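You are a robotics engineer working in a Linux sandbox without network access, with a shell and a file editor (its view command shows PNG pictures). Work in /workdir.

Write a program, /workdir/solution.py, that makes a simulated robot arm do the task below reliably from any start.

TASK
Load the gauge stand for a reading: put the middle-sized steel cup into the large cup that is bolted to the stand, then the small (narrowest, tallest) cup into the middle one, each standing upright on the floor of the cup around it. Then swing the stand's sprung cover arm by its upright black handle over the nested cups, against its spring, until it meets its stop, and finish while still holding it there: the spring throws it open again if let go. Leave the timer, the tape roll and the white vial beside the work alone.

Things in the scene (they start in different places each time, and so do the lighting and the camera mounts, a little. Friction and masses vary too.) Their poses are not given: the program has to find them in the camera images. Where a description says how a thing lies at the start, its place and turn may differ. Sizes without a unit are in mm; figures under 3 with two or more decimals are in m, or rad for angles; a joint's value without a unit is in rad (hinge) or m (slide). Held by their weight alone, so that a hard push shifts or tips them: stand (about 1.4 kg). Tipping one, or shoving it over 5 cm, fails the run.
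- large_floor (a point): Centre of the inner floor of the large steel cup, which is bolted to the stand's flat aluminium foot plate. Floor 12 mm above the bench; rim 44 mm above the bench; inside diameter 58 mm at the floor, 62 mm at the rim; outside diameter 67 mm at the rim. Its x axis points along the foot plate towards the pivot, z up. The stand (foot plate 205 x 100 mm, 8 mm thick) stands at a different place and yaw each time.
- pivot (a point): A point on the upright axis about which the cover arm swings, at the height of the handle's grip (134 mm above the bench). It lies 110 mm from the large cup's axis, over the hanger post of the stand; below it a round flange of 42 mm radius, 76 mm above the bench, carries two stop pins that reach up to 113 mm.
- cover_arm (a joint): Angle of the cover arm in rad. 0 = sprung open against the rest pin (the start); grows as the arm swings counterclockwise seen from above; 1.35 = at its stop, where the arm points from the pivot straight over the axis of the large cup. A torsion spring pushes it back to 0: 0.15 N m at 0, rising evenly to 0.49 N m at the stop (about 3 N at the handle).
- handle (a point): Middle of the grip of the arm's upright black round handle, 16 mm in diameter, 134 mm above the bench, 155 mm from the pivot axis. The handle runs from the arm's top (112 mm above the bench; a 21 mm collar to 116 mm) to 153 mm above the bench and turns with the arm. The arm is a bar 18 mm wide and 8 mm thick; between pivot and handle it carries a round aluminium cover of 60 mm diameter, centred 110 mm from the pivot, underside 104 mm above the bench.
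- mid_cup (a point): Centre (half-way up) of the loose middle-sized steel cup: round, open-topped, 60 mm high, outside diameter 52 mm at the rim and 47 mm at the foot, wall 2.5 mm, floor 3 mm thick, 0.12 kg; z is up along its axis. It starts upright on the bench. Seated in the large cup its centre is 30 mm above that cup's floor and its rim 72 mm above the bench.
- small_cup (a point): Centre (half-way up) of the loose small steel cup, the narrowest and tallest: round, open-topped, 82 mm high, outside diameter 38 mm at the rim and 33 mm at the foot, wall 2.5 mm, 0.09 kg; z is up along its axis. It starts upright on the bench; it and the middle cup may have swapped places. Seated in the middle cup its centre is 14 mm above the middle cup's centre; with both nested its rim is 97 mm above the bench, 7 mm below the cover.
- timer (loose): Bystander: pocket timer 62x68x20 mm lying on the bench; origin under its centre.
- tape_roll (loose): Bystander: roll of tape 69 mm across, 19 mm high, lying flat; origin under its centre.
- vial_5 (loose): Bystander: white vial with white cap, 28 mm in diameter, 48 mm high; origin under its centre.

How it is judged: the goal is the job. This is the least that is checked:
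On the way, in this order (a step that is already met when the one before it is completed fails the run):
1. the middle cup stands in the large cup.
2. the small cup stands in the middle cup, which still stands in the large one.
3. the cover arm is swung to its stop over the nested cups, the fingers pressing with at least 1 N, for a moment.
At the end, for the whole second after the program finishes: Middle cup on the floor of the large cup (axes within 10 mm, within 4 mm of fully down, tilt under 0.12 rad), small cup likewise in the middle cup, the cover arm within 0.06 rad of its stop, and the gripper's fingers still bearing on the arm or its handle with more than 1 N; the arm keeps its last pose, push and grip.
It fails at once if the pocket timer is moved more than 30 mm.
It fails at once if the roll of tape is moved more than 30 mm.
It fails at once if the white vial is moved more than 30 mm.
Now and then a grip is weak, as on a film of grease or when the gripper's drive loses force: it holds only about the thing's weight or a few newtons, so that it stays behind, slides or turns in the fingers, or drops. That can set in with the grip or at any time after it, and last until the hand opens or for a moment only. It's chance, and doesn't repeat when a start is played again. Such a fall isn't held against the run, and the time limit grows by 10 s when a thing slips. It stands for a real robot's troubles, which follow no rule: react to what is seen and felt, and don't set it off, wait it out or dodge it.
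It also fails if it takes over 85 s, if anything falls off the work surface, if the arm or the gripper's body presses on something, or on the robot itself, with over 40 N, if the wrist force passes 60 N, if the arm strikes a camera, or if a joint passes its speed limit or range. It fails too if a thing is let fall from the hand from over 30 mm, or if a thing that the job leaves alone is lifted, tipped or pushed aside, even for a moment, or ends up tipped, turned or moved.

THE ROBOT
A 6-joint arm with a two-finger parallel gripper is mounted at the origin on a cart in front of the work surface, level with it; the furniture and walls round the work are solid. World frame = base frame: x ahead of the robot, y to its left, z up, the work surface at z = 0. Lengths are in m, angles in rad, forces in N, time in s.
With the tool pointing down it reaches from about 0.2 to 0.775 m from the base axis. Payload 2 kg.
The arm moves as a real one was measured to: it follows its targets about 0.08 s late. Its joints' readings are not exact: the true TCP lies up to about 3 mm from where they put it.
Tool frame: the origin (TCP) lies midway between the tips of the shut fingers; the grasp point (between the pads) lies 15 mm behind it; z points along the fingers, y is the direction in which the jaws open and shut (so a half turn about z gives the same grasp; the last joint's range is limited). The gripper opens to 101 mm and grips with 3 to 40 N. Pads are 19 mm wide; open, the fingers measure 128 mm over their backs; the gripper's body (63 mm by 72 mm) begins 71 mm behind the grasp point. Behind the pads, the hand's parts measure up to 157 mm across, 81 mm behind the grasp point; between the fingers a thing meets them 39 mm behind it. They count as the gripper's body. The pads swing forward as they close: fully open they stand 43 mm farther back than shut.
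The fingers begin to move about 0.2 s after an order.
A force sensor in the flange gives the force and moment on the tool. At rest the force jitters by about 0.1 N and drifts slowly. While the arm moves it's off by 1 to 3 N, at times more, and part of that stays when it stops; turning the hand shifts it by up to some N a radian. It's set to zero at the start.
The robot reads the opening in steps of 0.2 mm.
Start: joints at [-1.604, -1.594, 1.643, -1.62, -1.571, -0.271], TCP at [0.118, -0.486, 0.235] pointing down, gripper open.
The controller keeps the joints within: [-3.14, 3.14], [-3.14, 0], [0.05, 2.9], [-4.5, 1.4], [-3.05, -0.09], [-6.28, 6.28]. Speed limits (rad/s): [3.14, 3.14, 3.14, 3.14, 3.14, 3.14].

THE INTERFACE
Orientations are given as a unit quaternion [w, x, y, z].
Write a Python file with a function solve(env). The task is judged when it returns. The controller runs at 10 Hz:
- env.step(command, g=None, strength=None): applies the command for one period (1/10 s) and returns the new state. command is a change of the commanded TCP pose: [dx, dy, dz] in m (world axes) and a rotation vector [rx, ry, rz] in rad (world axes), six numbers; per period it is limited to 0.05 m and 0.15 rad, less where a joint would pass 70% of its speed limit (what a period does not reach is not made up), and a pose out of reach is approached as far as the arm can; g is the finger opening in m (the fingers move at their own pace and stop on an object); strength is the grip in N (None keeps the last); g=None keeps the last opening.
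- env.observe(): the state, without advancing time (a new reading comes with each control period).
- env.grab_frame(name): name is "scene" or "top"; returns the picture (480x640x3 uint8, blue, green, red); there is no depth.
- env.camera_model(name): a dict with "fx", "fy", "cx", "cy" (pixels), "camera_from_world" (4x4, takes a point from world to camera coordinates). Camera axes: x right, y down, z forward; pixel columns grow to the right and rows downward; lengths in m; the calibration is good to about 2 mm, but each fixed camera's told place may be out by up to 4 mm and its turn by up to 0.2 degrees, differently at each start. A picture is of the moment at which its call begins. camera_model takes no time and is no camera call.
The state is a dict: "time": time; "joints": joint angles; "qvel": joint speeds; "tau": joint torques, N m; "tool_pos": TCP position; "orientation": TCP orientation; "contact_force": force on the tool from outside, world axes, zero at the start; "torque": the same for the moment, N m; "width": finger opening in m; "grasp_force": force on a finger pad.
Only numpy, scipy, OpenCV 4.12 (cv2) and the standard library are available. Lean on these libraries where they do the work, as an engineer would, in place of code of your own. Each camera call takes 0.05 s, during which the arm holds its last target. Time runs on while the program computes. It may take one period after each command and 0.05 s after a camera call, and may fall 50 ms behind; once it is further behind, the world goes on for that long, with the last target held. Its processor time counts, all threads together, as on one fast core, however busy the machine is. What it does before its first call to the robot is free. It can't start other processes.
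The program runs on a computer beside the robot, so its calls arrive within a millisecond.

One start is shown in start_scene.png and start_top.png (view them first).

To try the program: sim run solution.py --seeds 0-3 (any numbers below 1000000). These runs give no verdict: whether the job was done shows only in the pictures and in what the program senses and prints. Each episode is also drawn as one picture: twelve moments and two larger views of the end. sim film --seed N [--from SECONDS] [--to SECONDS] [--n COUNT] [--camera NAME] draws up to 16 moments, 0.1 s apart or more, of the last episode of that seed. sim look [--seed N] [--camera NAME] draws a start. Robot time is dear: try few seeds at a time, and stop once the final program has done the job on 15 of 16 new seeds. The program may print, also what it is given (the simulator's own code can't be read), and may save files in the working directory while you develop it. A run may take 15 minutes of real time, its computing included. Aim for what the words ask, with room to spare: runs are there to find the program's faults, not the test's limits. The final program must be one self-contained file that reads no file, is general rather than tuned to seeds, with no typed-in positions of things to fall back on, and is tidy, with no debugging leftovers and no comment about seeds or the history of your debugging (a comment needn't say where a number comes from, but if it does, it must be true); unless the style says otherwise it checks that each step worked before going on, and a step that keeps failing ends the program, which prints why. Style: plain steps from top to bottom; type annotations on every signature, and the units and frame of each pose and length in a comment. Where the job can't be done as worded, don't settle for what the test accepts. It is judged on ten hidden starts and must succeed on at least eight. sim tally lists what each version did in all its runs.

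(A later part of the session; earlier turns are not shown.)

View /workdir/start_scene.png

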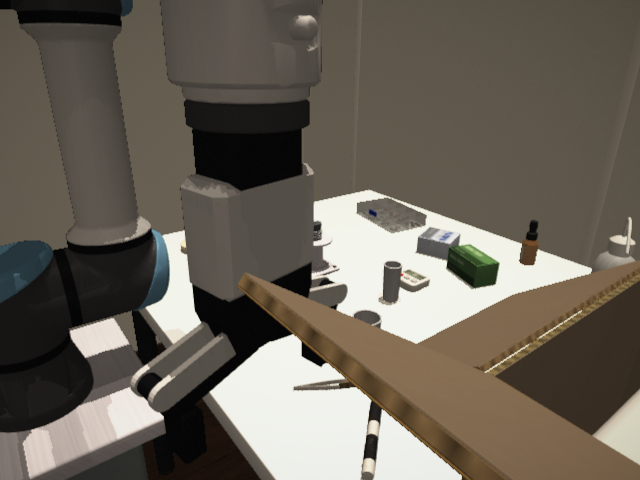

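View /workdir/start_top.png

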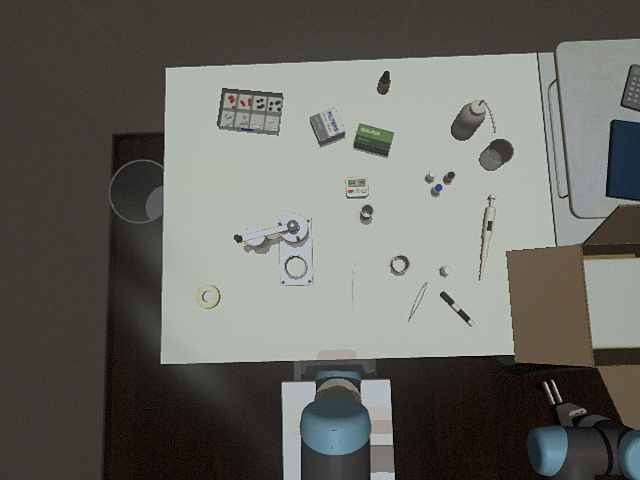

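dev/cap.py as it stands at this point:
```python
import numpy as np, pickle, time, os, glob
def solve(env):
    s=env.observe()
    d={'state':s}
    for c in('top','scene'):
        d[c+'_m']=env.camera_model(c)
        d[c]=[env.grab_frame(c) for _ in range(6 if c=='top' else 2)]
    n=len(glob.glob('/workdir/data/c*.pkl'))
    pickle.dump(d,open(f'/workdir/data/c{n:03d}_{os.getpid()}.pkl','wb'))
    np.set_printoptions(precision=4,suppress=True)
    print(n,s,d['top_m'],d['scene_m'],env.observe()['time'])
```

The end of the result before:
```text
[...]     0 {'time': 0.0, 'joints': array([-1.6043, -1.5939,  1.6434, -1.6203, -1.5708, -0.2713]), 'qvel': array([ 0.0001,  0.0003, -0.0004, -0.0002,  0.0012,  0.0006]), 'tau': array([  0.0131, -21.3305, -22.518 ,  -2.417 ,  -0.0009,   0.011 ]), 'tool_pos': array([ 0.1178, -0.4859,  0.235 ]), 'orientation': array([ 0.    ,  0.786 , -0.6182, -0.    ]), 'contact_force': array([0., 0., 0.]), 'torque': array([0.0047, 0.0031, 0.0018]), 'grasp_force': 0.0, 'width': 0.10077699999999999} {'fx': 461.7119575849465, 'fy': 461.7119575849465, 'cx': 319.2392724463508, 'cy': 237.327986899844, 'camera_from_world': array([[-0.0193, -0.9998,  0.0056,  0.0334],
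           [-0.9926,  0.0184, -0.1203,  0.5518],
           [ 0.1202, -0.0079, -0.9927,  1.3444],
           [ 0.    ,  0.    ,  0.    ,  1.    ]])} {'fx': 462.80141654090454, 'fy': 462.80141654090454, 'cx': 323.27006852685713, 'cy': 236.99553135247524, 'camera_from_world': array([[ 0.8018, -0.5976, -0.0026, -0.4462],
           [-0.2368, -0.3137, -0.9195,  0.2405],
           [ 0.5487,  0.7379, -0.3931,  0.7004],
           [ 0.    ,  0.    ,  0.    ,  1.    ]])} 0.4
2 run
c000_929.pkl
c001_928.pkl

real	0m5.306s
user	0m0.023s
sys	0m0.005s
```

```bash
cd /workdir; cat > dev/u.py <<'E'
import numpy as np,cv2,pickle,glob
def load(p): return pickle.load(open(p,'rb'))
def proj(m,P):
    T=np.array(m['camera_from_world']);Q=P@T[:3,:3].T+T[:3,3]
    return np.stack([m['fx']*Q[...,0]/Q[...,2]+m['cx'],m['fy']*Q[...,1]/Q[...,2]+m['cy']],-1)
def rect(img,m,z=0,res=0.001,x=(0.15,0.85),y=(-0.55,0.5)):
    X,Y=np.meshgrid(np.arange(x[1],x[0],-res),np.arange(y[1],y[0],-res),indexing='ij')
    uv=proj(m,np.stack([X,Y,0*X+z],-1)).astype(np.float32)
    return cv2.remap(img,uv[...,0],uv[...,1],cv2.INTER_CUBIC)
E
cat > dev/v.py <<'E'
from u import *
o=[]
for p in sorted(glob.glob('../data/c*')):
    d=load(p);a=np.mean(d['top'],0).astype(np.uint8)
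    print(np.std(np.array(d['top'],float),0)[200:300,170:200].mean())
    o.append(cv2.resize(a[170:330,190:490],None,fx=5,fy=5,interpolation=cv2.INTER_NEAREST))
cv2.imwrite('../pics/a.png',np.vstack(o))
E
cd dev; python3 v.py
```

View /workdir/pics/a.png

```text
1.7571062666392407
1.7544813905746655
```

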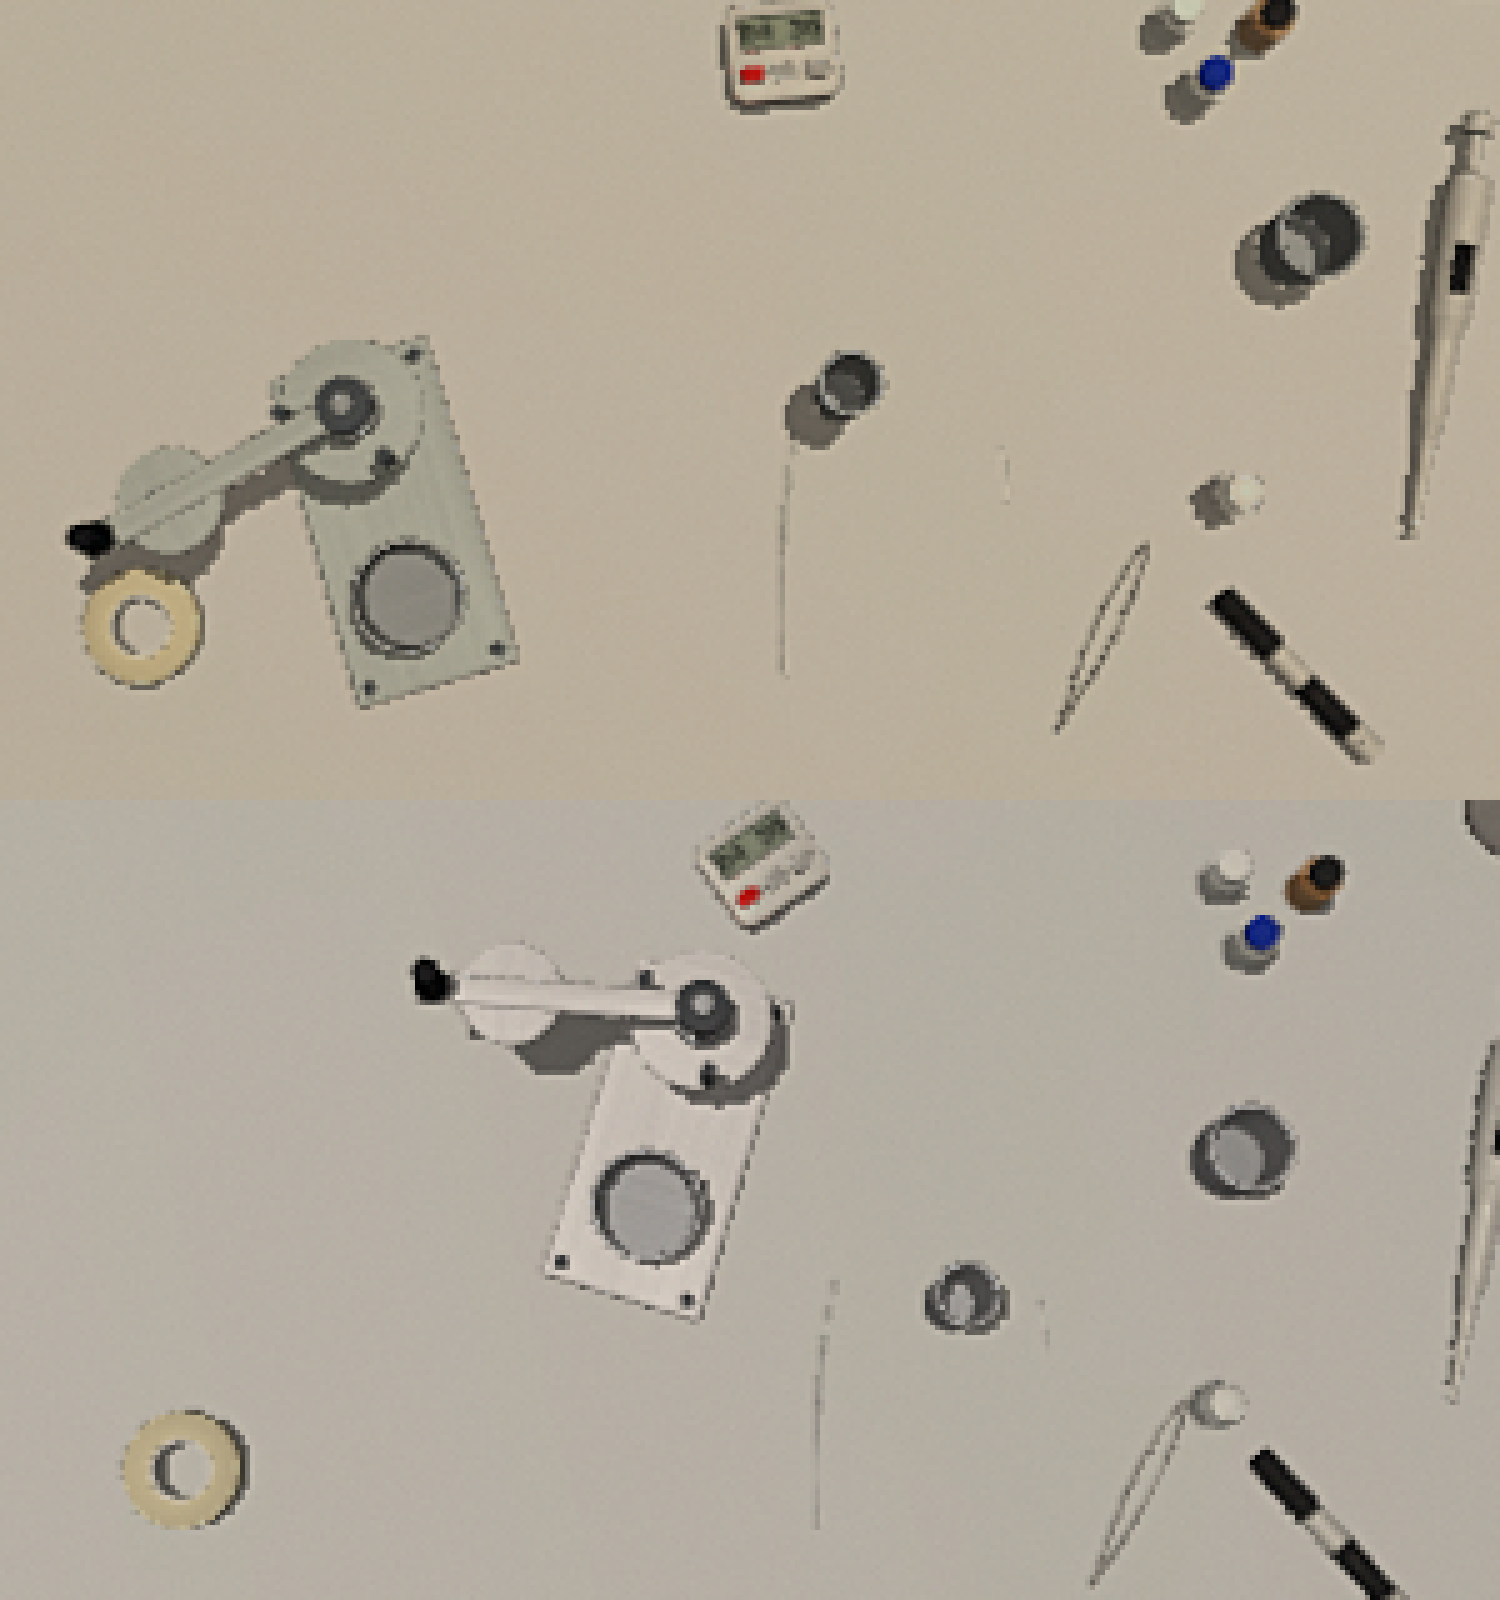

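```bash
cd /workdir; rm data/*; cat > dev/cap.py <<'E'
import numpy as np, pickle, time, os, glob
def go(env,cur,tgt,n):
    f=lambda t:t*t*(3-2*t)
    for i in range(n):
        s=env.step(list((np.array(tgt)-cur)*(f((i+1)/n)-f(i/n)))+[0,0,0])
    return np.array(tgt)
def solve(env):
    s=env.observe()
    d={'state':s}
    d['top0']=env.grab_frame('top')
    c=go(env,np.array(s['tool_pos']),[0.24,-0.10,0.36],16)
    for i in range(3): s=env.step([0]*6)
    for c in('top','scene'):
        d[c+'_m']=env.camera_model(c)
        d[c]=[env.grab_frame(c) for _ in range(3)]
    k=int(abs(d['top_m']['camera_from_world'][0][3])*1e7)%100000
    pickle.dump(d,open(f'/workdir/data/c{k:05d}.pkl','wb'))
    np.set_printoptions(precision=4,suppress=True)
    print(k,s['tool_pos'],s['joints'],s['contact_force'])
E
sim run dev/cap.py --seeds 0-1; cd dev; cat > v.py <<'E'
from u import *
o=[]
for p in sorted(glob.glob('../data/c*')):
    d=load(p);o.append(np.hstack([d['top'][0],d['scene'][0]]))
cv2.imwrite('../pics/a.png',np.vstack(o))
E
python3 v.py
```

View /workdir/pics/a.png

```text
seed 0: ran (3.55 s)
  peaks (forces smoothed over 0.04 s; joint_speed as a share of its limit): {'wrist_N': 1.09, 'joint_speed': 0.25}
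  printed:
    6338 [ 0.24 -0.1   0.36] [-0.9362 -2.1403  1.6844 -1.1149 -1.5708  0.3967] [ 0.308   0.0078 -0.2163]
seed 1: ran (3.55 s)
  peaks (forces smoothed over 0.04 s; joint_speed as a share of its limit): {'wrist_N': 1.09, 'joint_speed': 0.25}
  printed:
    34272 [ 0.24 -0.1   0.36] [-0.9362 -2.1403  1.6844 -1.1149 -1.5708  0.3967] [-0.1252 -0.0686 -0.1358]
seed 0 drawn, picture: /workdir/pics/film_4_0.png
seed 1 drawn, picture: /workdir/pics/film_4_1.png
2 run
```

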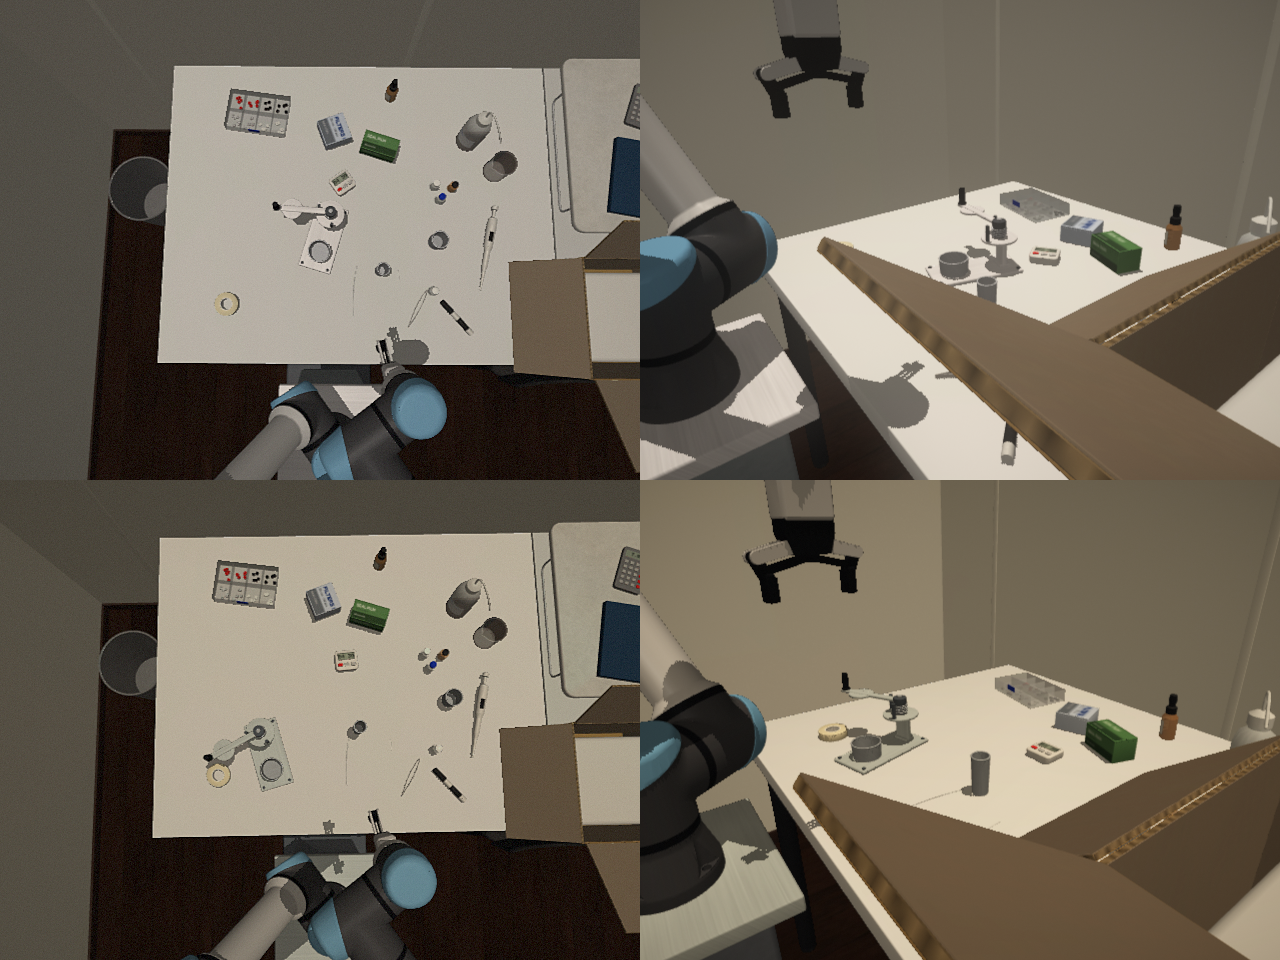

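```bash
cd /workdir; mkdir -p data/old; mv data/c* data/old; cat > dev/snap.py <<'E'
import numpy as np, pickle
def solve(env):
    d={'top_m':env.camera_model('top'),'top':[env.grab_frame('top') for _ in range(3)]}
    k=int(abs(d['top_m']['camera_from_world'][0][3])*1e7)%100000
    pickle.dump(d,open(f'/workdir/data/c{k:05d}.pkl','wb'))
    print(k)
E
sim run dev/snap.py --seeds 0-39 | grep -v peaks | tr -d '\n' | sed 's/ran ([0-9. s]*)  printed://g'; cd dev; cat > v.py <<'E'
from u import *
o=[]
for p in sorted(glob.glob('../data/c*')):
    d=load(p);a=rect(np.mean(d['top'],0).astype(np.uint8),d['top_m'],0,0.002,(0.2,0.8),(-0.5,0.45))[:300,:475].copy()
    cv2.putText(a,p[-9:-4],(2,12),0,0.45,(0,0,255));o.append(a)
for k in range(2):
    cv2.imwrite(f'../pics/a{k}.png',np.vstack([np.hstack(o[20*k+4*i:20*k+4*i+4]) for i in range(5)]))
E
python3 v.py
```

View /workdir/pics/a0.png

View /workdir/pics/a1.png

```text
seed 0:     6338seed 1:     34272seed 2:     71849seed 3:     92720seed 4:     82788seed 5:     79284seed 6:     89132seed 7:     48303seed 8:     62666seed 9:     4401seed 10:     45536seed 11:     72136seed 12:     86452seed 13:     80798seed 14:     81235seed 15:     19854seed 16:     43926seed 17:     41517seed 18:     89082seed 19:     59seed 20:     3380seed 21:     65420seed 22:     51020seed 23:     66185seed 24:     53029seed 25:     29211seed 26:     93509seed 27:     17925seed 28:     55402seed 29:     18488seed 30:     32449seed 31:     94243seed 32:     72234seed 33:     79645seed 34:     77918seed 35:     23752seed 36:     40426seed 37:     61497seed 38:     84866seed 39:     7838640 run
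```

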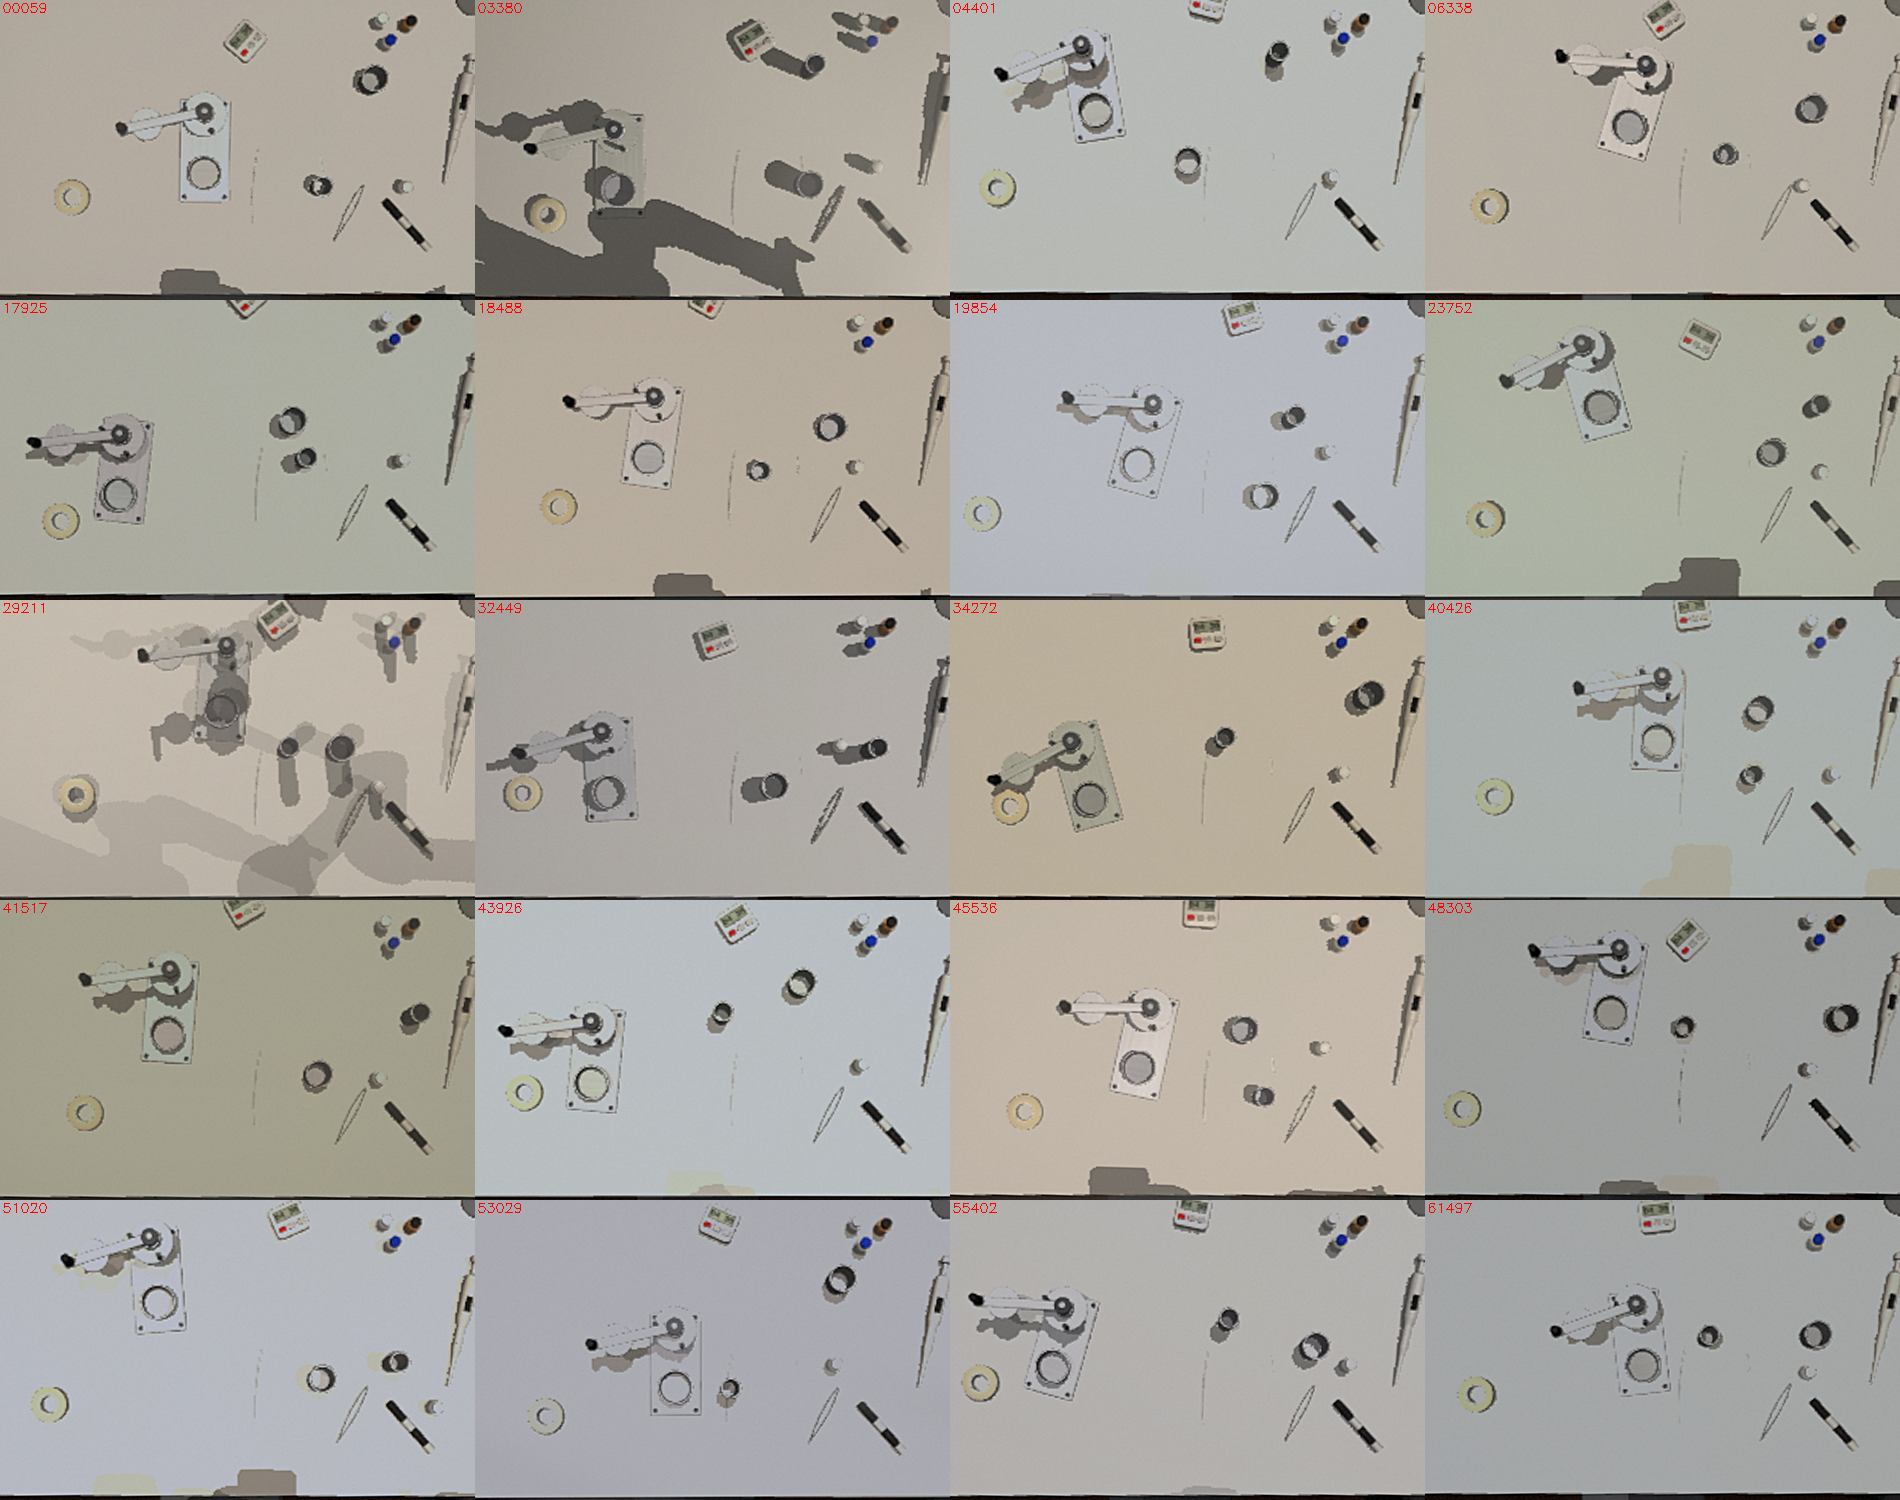

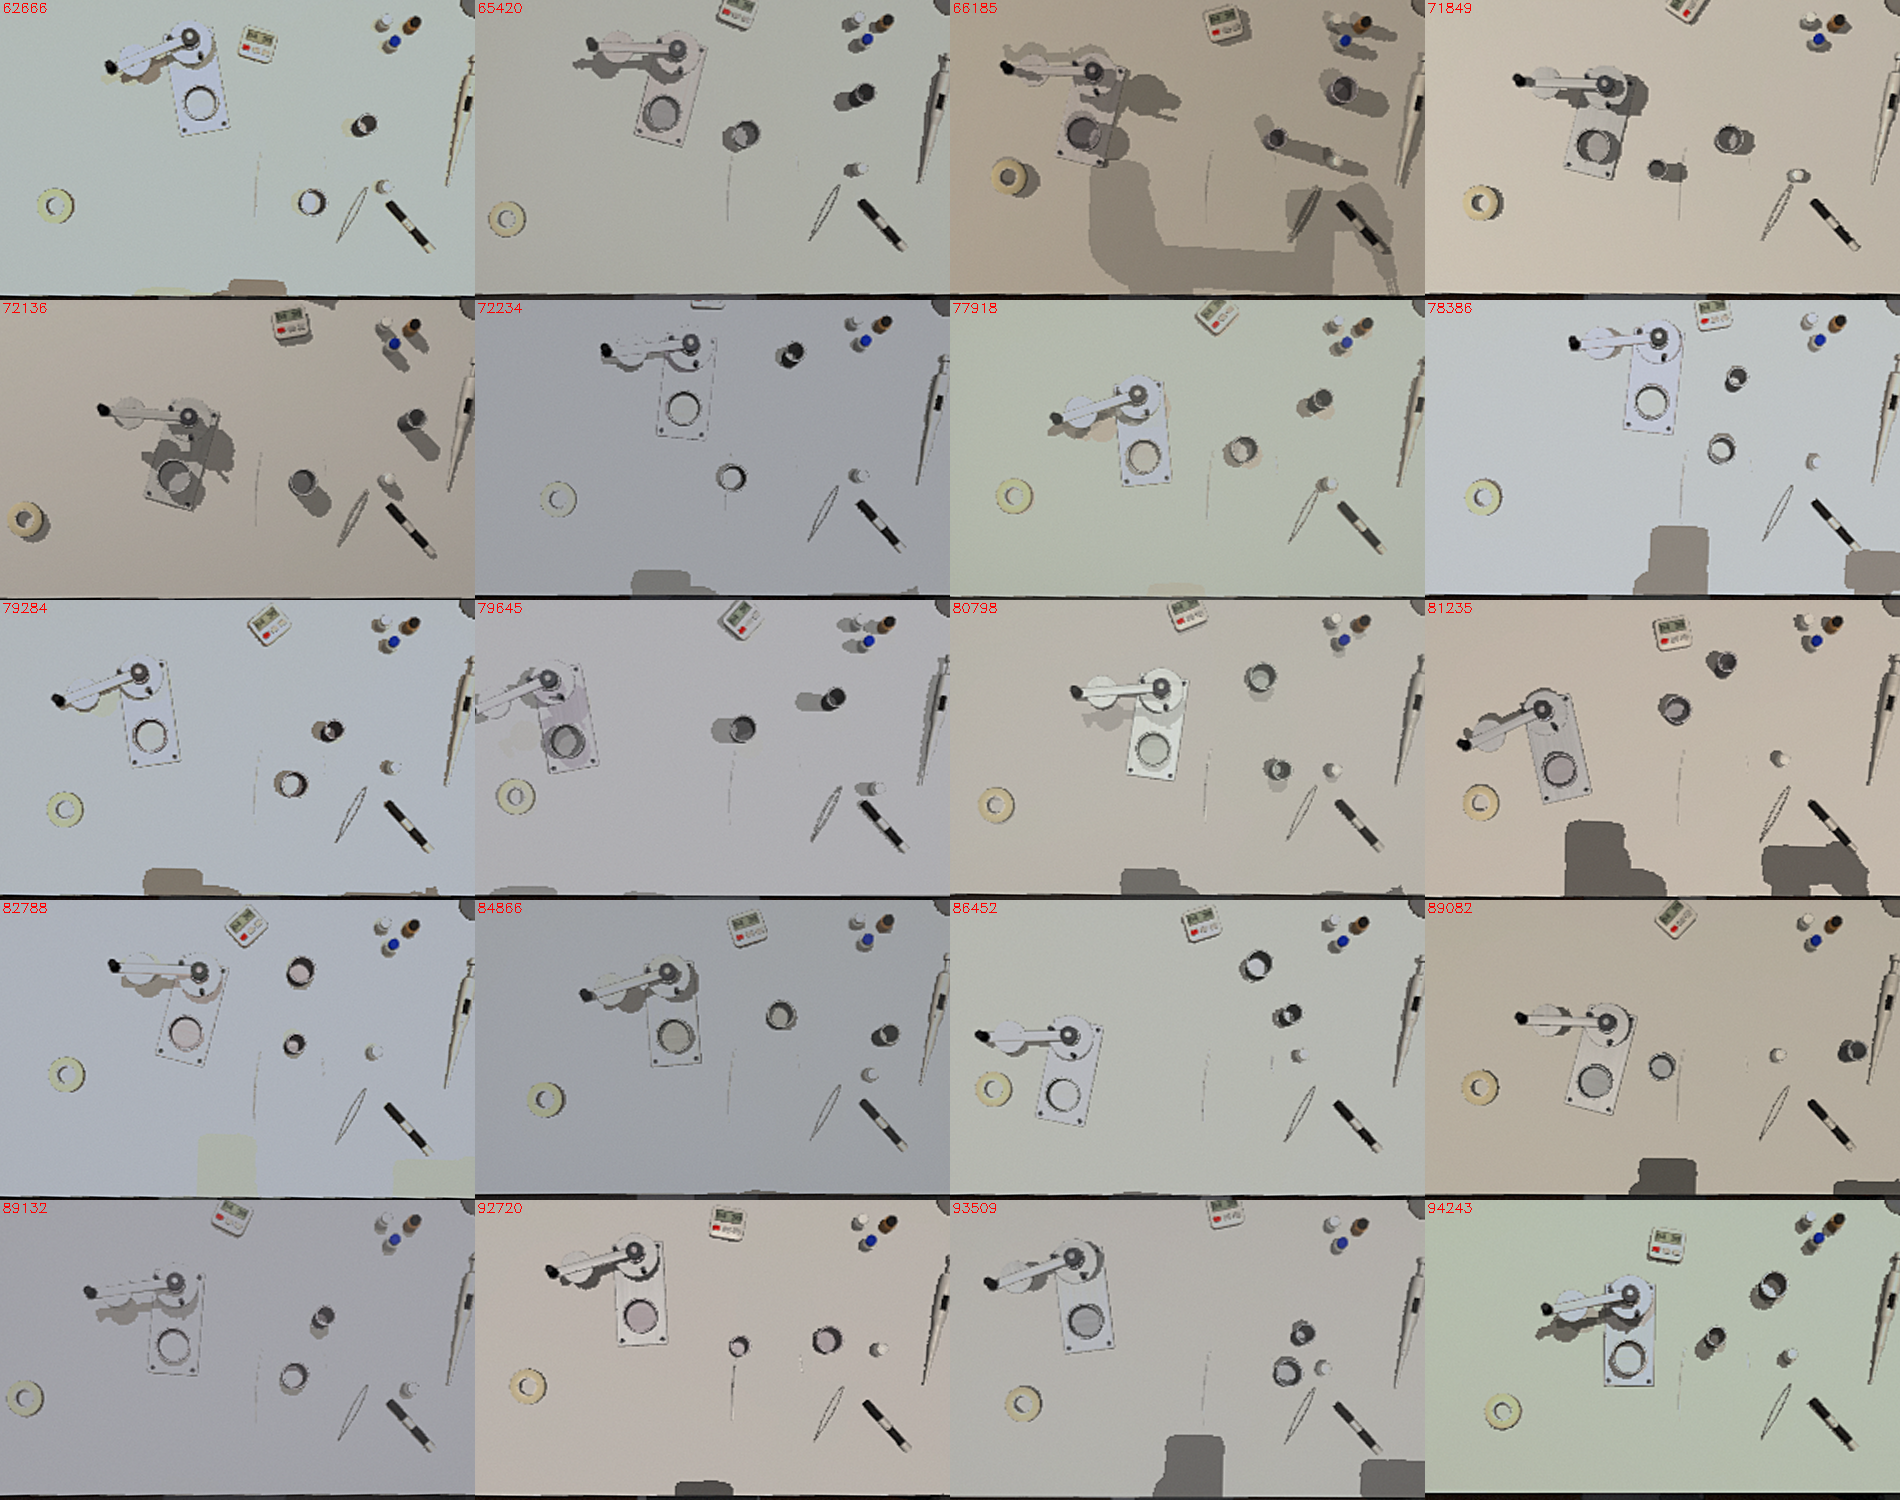

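```bash
cd /workdir/dev; cat > r.py <<'E'
from u import *
import time
from scipy import ndimage as ni
res=0.0015;XR=(0.22,0.85);YR=(-0.52,0.48)
def ringmap(g,m,z,R):
    a=rect(g,m,z,res,XR,YR);H,W=a.shape;p=40
    b=cv2.copyMakeBorder(a,p,p,p,p,cv2.BORDER_REPLICATE);S=np.zeros_like(a)
    def sh(r,t): return cv2.getRectSubPix(b,(W,H),(p+(W-1)/2+r/res*np.cos(t),p+(H-1)/2+r/res*np.sin(t)))
    n=32
    for t in np.arange(n)*2*np.pi/n:
        r=sh(R-.00125,t);i=sh(R-.0045,t);o=sh(R+.002,t)
        S+=np.clip(r-i,-.15,.25)+0.5*np.clip(r-o,0,.25)
    return S/n
rows=[]
for p in sorted(glob.glob('../data/c*')):
    d=load(p);im=np.mean(d['top'],0).astype(np.float32);g=np.log(im.mean(2)+10);m=d['top_m'];o=[];s=p[-9:-4]
    t0=time.time()
    for z,R in((.044,.0335),(.060,.026),(.082,.019)):
        S=ringmap(g,m,z,R);pk=np.argwhere(S==ni.maximum_filter(S,21));pk=pk[np.argsort(-S[tuple(pk.T)])][:3]
        s+=' | '+' '.join(f'{S[i,j]:.2f}({XR[1]-i*res:.2f},{YR[1]-j*res:.2f})' for i,j in pk)
        x,y=XR[1]-pk[0,0]*res,YR[1]-pk[0,1]*res
        c=rect(im,m,z,.0006,(x-.045,x+.045),(y-.045,y+.045))[:150,:150].clip(0,255).astype(np.uint8).copy()
        for t in np.arange(8)*np.pi/4: cv2.circle(c,(int(75+(R-.00125)/.0006*np.cos(t)),int(75+(R-.00125)/.0006*np.sin(t))),1,(0,0,255),-1)
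        o.append(c)
    print(s,round(time.time()-t0,2));rows.append(np.hstack(o))
cv2.imwrite('../pics/a.png',np.vstack([np.hstack(rows[4*i:4*i+4]) for i in range(10)]))
E
python3 r.py
```

View /workdir/pics/a.png

```text
00059 | 0.22(0.45,0.04) 0.17(0.63,-0.28) 0.13(0.85,-0.15) | 0.24(0.63,-0.29) 0.16(0.83,-0.16) 0.15(0.70,-0.03) | 0.25(0.56,0.04) 0.24(0.43,-0.18) 0.19(0.73,-0.34) 0.09
03380 | 0.29(0.42,0.16) 0.20(0.54,0.36) 0.15(0.38,0.31) | 0.28(0.43,-0.21) 0.16(0.70,-0.10) 0.16(0.71,-0.07) | 0.28(0.66,-0.22) 0.25(0.53,0.17) 0.21(0.37,0.29) 0.08
04401 | 0.19(0.58,0.16) 0.16(0.61,0.27) 0.16(0.56,0.15) | 0.21(0.48,-0.02) 0.17(0.45,-0.02) 0.16(0.69,0.18) | 0.29(0.68,-0.20) 0.26(0.69,0.18) 0.19(0.72,-0.34) 0.08
06338 | 0.18(0.58,-0.31) 0.18(0.54,0.04) 0.16(0.64,-0.01) | 0.25(0.58,-0.31) 0.19(0.49,-0.14) 0.17(0.66,0.01) | 0.25(0.66,0.01) 0.24(0.49,-0.14) 0.21(0.73,-0.35) 0.07
17925 | 0.27(0.41,0.21) 0.15(0.79,-0.05) 0.15(0.84,-0.16) | 0.21(0.56,-0.13) 0.18(0.54,-0.10) 0.17(0.47,-0.15) | 0.29(0.48,-0.15) 0.25(0.52,0.20) 0.20(0.69,-0.30) 0.07
18488 | 0.24(0.48,0.10) 0.19(0.54,-0.25) 0.13(0.78,-0.48) | 0.22(0.54,-0.26) 0.19(0.46,-0.11) 0.17(0.79,-0.01) | 0.26(0.59,0.09) 0.23(0.46,-0.11) 0.20(0.73,-0.34) 0.07
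19854 | 0.21(0.47,0.07) 0.14(0.78,-0.48) 0.14(0.75,-0.13) | 0.19(0.41,-0.17) 0.16(0.55,-0.23) 0.15(0.83,-0.16) | 0.27(0.56,-0.23) 0.25(0.58,0.04) 0.20(0.55,-0.19) 0.08
23752 | 0.21(0.58,0.10) 0.16(0.49,-0.23) 0.15(0.71,-0.09) | 0.22(0.49,-0.24) 0.21(0.70,0.13) 0.14(0.58,-0.32) | 0.25(0.58,-0.32) 0.24(0.69,0.13) 0.20(0.62,0.27) 0.08
29211 | 0.24(0.57,0.01) 0.17(0.54,0.10) 0.15(0.49,-0.22) | 0.29(0.50,-0.22) 0.17(0.50,-0.12) 0.15(0.43,-0.22) | 0.29(0.50,-0.12) 0.26(0.69,0.00) 0.24(0.41,0.28) 0.07
32449 | 0.28(0.41,0.18) 0.17(0.41,0.20) 0.16(0.48,0.34) | 0.28(0.43,-0.14) 0.20(0.42,-0.10) 0.18(0.83,-0.16) | 0.29(0.50,-0.33) 0.25(0.53,0.19) 0.24(0.41,0.34) 0.07
34272 | 0.24(0.40,0.16) 0.18(0.60,-0.37) 0.15(0.72,-0.06) | 0.23(0.60,-0.38) 0.18(0.58,-0.34) 0.16(0.83,-0.16) | 0.28(0.52,-0.09) 0.26(0.51,0.20) 0.22(0.83,-0.08) 0.07
40426 | 0.19(0.52,-0.01) 0.15(0.57,-0.21) 0.13(0.78,-0.48) | 0.19(0.58,-0.21) 0.17(0.63,-0.02) 0.16(0.83,-0.16) | 0.27(0.63,-0.02) 0.26(0.45,-0.20) 0.19(0.58,-0.45) 0.08
41517 | 0.19(0.44,-0.18) 0.17(0.53,0.11) 0.14(0.77,-0.04) | 0.20(0.45,-0.18) 0.19(0.64,0.11) 0.15(0.83,-0.16) | 0.28(0.56,-0.37) 0.24(0.64,0.11) 0.20(0.54,-0.35) 0.07
43926 | 0.20(0.43,0.21) 0.17(0.63,-0.19) 0.14(0.74,-0.07) | 0.21(0.63,-0.20) 0.20(0.55,0.21) 0.17(0.60,-0.18) | 0.27(0.57,-0.04) 0.26(0.55,0.21) 0.20(0.83,-0.09) 0.08
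45536 | 0.23(0.46,0.07) 0.18(0.54,-0.12) 0.13(0.76,-0.05) | 0.22(0.54,-0.13) 0.15(0.83,-0.16) 0.15(0.53,-0.11) | 0.25(0.40,-0.17) 0.24(0.57,0.05) 0.21(0.73,-0.34) 0.07
48303 | 0.18(0.56,-0.37) 0.15(0.67,0.07) 0.14(0.57,0.08) | 0.21(0.54,-0.06) 0.21(0.56,-0.38) 0.19(0.55,-0.36) | 0.24(0.68,0.06) 0.22(0.54,-0.06) 0.19(0.69,-0.30) 0.08
51020 | 0.20(0.59,0.13) 0.14(0.84,-0.17) 0.14(0.78,-0.49) | 0.22(0.44,-0.19) 0.19(0.47,-0.32) 0.19(0.71,0.15) | 0.27(0.47,-0.33) 0.27(0.71,0.14) 0.21(0.73,-0.35) 0.08
53029 | 0.23(0.42,0.05) 0.18(0.63,-0.27) 0.15(0.78,-0.48) | 0.24(0.63,-0.27) 0.17(0.83,-0.16) 0.17(0.61,-0.26) | 0.23(0.54,0.05) 0.22(0.42,-0.06) 0.20(0.73,-0.34) 0.08
55402 | 0.20(0.46,0.24) 0.16(0.50,-0.27) 0.13(0.76,-0.04) | 0.21(0.50,-0.27) 0.21(0.57,0.22) 0.17(0.55,-0.10) | 0.28(0.55,-0.10) 0.26(0.57,0.21) 0.20(0.68,-0.30) 0.08
61497 | 0.25(0.47,0.02) 0.21(0.53,-0.32) 0.15(0.79,-0.48) | 0.22(0.52,-0.11) 0.22(0.53,-0.32) 0.14(0.58,0.03) | 0.27(0.52,-0.11) 0.26(0.58,0.03) 0.22(0.73,-0.35) 0.08
62666 | 0.17(0.59,0.05) 0.15(0.70,-0.06) 0.14(0.78,-0.48) | 0.18(0.39,-0.17) 0.18(0.71,0.07) 0.16(0.54,-0.26) | 0.26(0.70,0.07) 0.26(0.54,-0.27) 0.18(0.73,-0.35) 0.07
65420 | 0.19(0.57,0.07) 0.15(0.66,0.07) 0.14(0.53,-0.08) | 0.21(0.53,-0.09) 0.18(0.68,0.05) 0.17(0.59,-0.28) | 0.29(0.60,-0.31) 0.25(0.68,0.04) 0.21(0.73,-0.28) 0.08
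66185 | 0.25(0.53,0.18) 0.16(0.74,-0.09) 0.14(0.61,-0.32) | 0.29(0.61,-0.32) 0.17(0.64,0.16) 0.15(0.74,-0.09) | 0.27(0.52,-0.19) 0.27(0.44,0.32) 0.25(0.64,0.16) 0.07
71849 | 0.23(0.51,0.11) 0.18(0.40,0.31) 0.17(0.50,0.09) | 0.31(0.52,-0.15) 0.18(0.51,-0.18) 0.16(0.62,0.08) | 0.28(0.46,-0.01) 0.25(0.62,0.09) 0.20(0.61,0.07) 0.07
72136 | 0.22(0.45,0.10) 0.16(0.35,0.37) 0.14(0.55,0.09) | 0.30(0.43,-0.15) 0.19(0.82,-0.16) 0.16(0.55,-0.35) | 0.29(0.55,-0.36) 0.26(0.55,0.07) 0.22(0.36,0.38) 0.08
72234 | 0.17(0.58,0.03) 0.16(0.68,0.03) 0.16(0.44,-0.06) | 0.20(0.44,-0.06) 0.18(0.68,-0.17) 0.16(0.83,-0.16) | 0.27(0.69,0.02) 0.27(0.68,-0.18) 0.21(0.73,-0.33) 0.08
77918 | 0.19(0.49,0.06) 0.14(0.57,0.08) 0.13(0.76,-0.09) | 0.20(0.50,-0.13) 0.16(0.60,0.08) 0.16(0.59,-0.27) | 0.29(0.59,-0.28) 0.26(0.60,0.07) 0.18(0.58,-0.45) 0.08
78386 | 0.21(0.59,-0.00) 0.17(0.50,-0.14) 0.16(0.85,-0.16) | 0.24(0.50,-0.14) 0.17(0.63,-0.16) 0.16(0.71,-0.01) | 0.26(0.71,-0.01) 0.25(0.63,-0.17) 0.22(0.73,-0.35) 0.08
79284 | 0.19(0.53,0.15) 0.18(0.43,-0.12) 0.15(0.78,-0.48) | 0.20(0.43,-0.13) 0.16(0.53,-0.20) 0.16(0.83,-0.16) | 0.28(0.64,0.16) 0.24(0.53,-0.21) 0.20(0.72,-0.34) 0.08
79645 | 0.24(0.52,0.26) 0.14(0.51,0.28) 0.13(0.79,-0.48) | 0.24(0.54,-0.08) 0.18(0.63,0.29) 0.17(0.59,-0.25) | 0.28(0.59,-0.26) 0.25(0.63,0.29) 0.21(0.41,0.35) 0.08
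80798 | 0.19(0.64,-0.16) 0.18(0.50,0.04) 0.13(0.76,-0.03) | 0.24(0.64,-0.17) 0.17(0.46,-0.19) 0.16(0.76,-0.02) | 0.26(0.46,-0.20) 0.24(0.61,0.03) 0.20(0.73,-0.34) 0.08
81235 | 0.25(0.46,0.18) 0.18(0.57,-0.04) 0.15(0.59,0.20) | 0.26(0.57,-0.05) 0.17(0.66,-0.14) 0.15(0.83,-0.16) | 0.29(0.66,-0.14) 0.25(0.57,0.21) 0.21(0.73,-0.33) 0.08
82788 | 0.18(0.53,0.08) 0.17(0.64,-0.15) 0.15(0.78,-0.48) | 0.19(0.65,-0.15) 0.18(0.50,-0.13) 0.17(0.83,-0.16) | 0.25(0.64,0.05) 0.22(0.51,-0.13) 0.19(0.83,-0.09) 0.08
84866 | 0.19(0.56,-0.16) 0.19(0.52,0.05) 0.15(0.73,-0.09) | 0.25(0.56,-0.15) 0.18(0.64,0.06) 0.17(0.52,-0.36) | 0.27(0.64,0.06) 0.27(0.52,-0.36) 0.22(0.73,-0.35) 0.07
86452 | 0.17(0.66,-0.15) 0.14(0.74,-0.05) 0.14(0.84,-0.16) | 0.21(0.66,-0.16) 0.19(0.56,-0.22) 0.15(0.83,-0.16) | 0.26(0.52,0.20) 0.24(0.56,-0.22) 0.19(0.72,-0.34) 0.08
89082 | 0.19(0.43,0.11) 0.14(0.49,-0.39) 0.13(0.75,-0.05) | 0.27(0.46,-0.02) 0.18(0.49,-0.38) 0.17(0.49,-0.41) | 0.27(0.49,-0.39) 0.26(0.54,0.08) 0.20(0.73,-0.34) 0.08
89132 | 0.15(0.51,0.10) 0.15(0.44,-0.13) 0.13(0.75,-0.01) | 0.19(0.45,-0.14) 0.17(0.62,0.10) 0.16(0.56,-0.18) | 0.27(0.56,-0.19) 0.26(0.62,0.10) 0.17(0.73,-0.35) 0.08
92720 | 0.17(0.52,-0.24) 0.14(0.66,0.12) 0.14(0.57,0.12) | 0.21(0.52,-0.25) 0.16(0.68,0.13) 0.14(0.83,-0.17) | 0.27(0.68,0.13) 0.20(0.50,-0.08) 0.19(0.73,-0.35) 0.08
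93509 | 0.20(0.55,0.18) 0.20(0.46,-0.22) 0.14(0.66,0.17) | 0.22(0.45,-0.22) 0.22(0.53,-0.24) 0.21(0.67,0.19) | 0.26(0.52,-0.25) 0.22(0.67,0.19) 0.21(0.73,-0.35) 0.07
94243 | 0.18(0.61,-0.24) 0.15(0.49,0.04) 0.15(0.54,0.16) | 0.23(0.62,-0.24) 0.21(0.59,-0.21) 0.19(0.60,0.05) | 0.28(0.52,-0.12) 0.24(0.60,0.04) 0.20(0.56,0.08) 0.08
```

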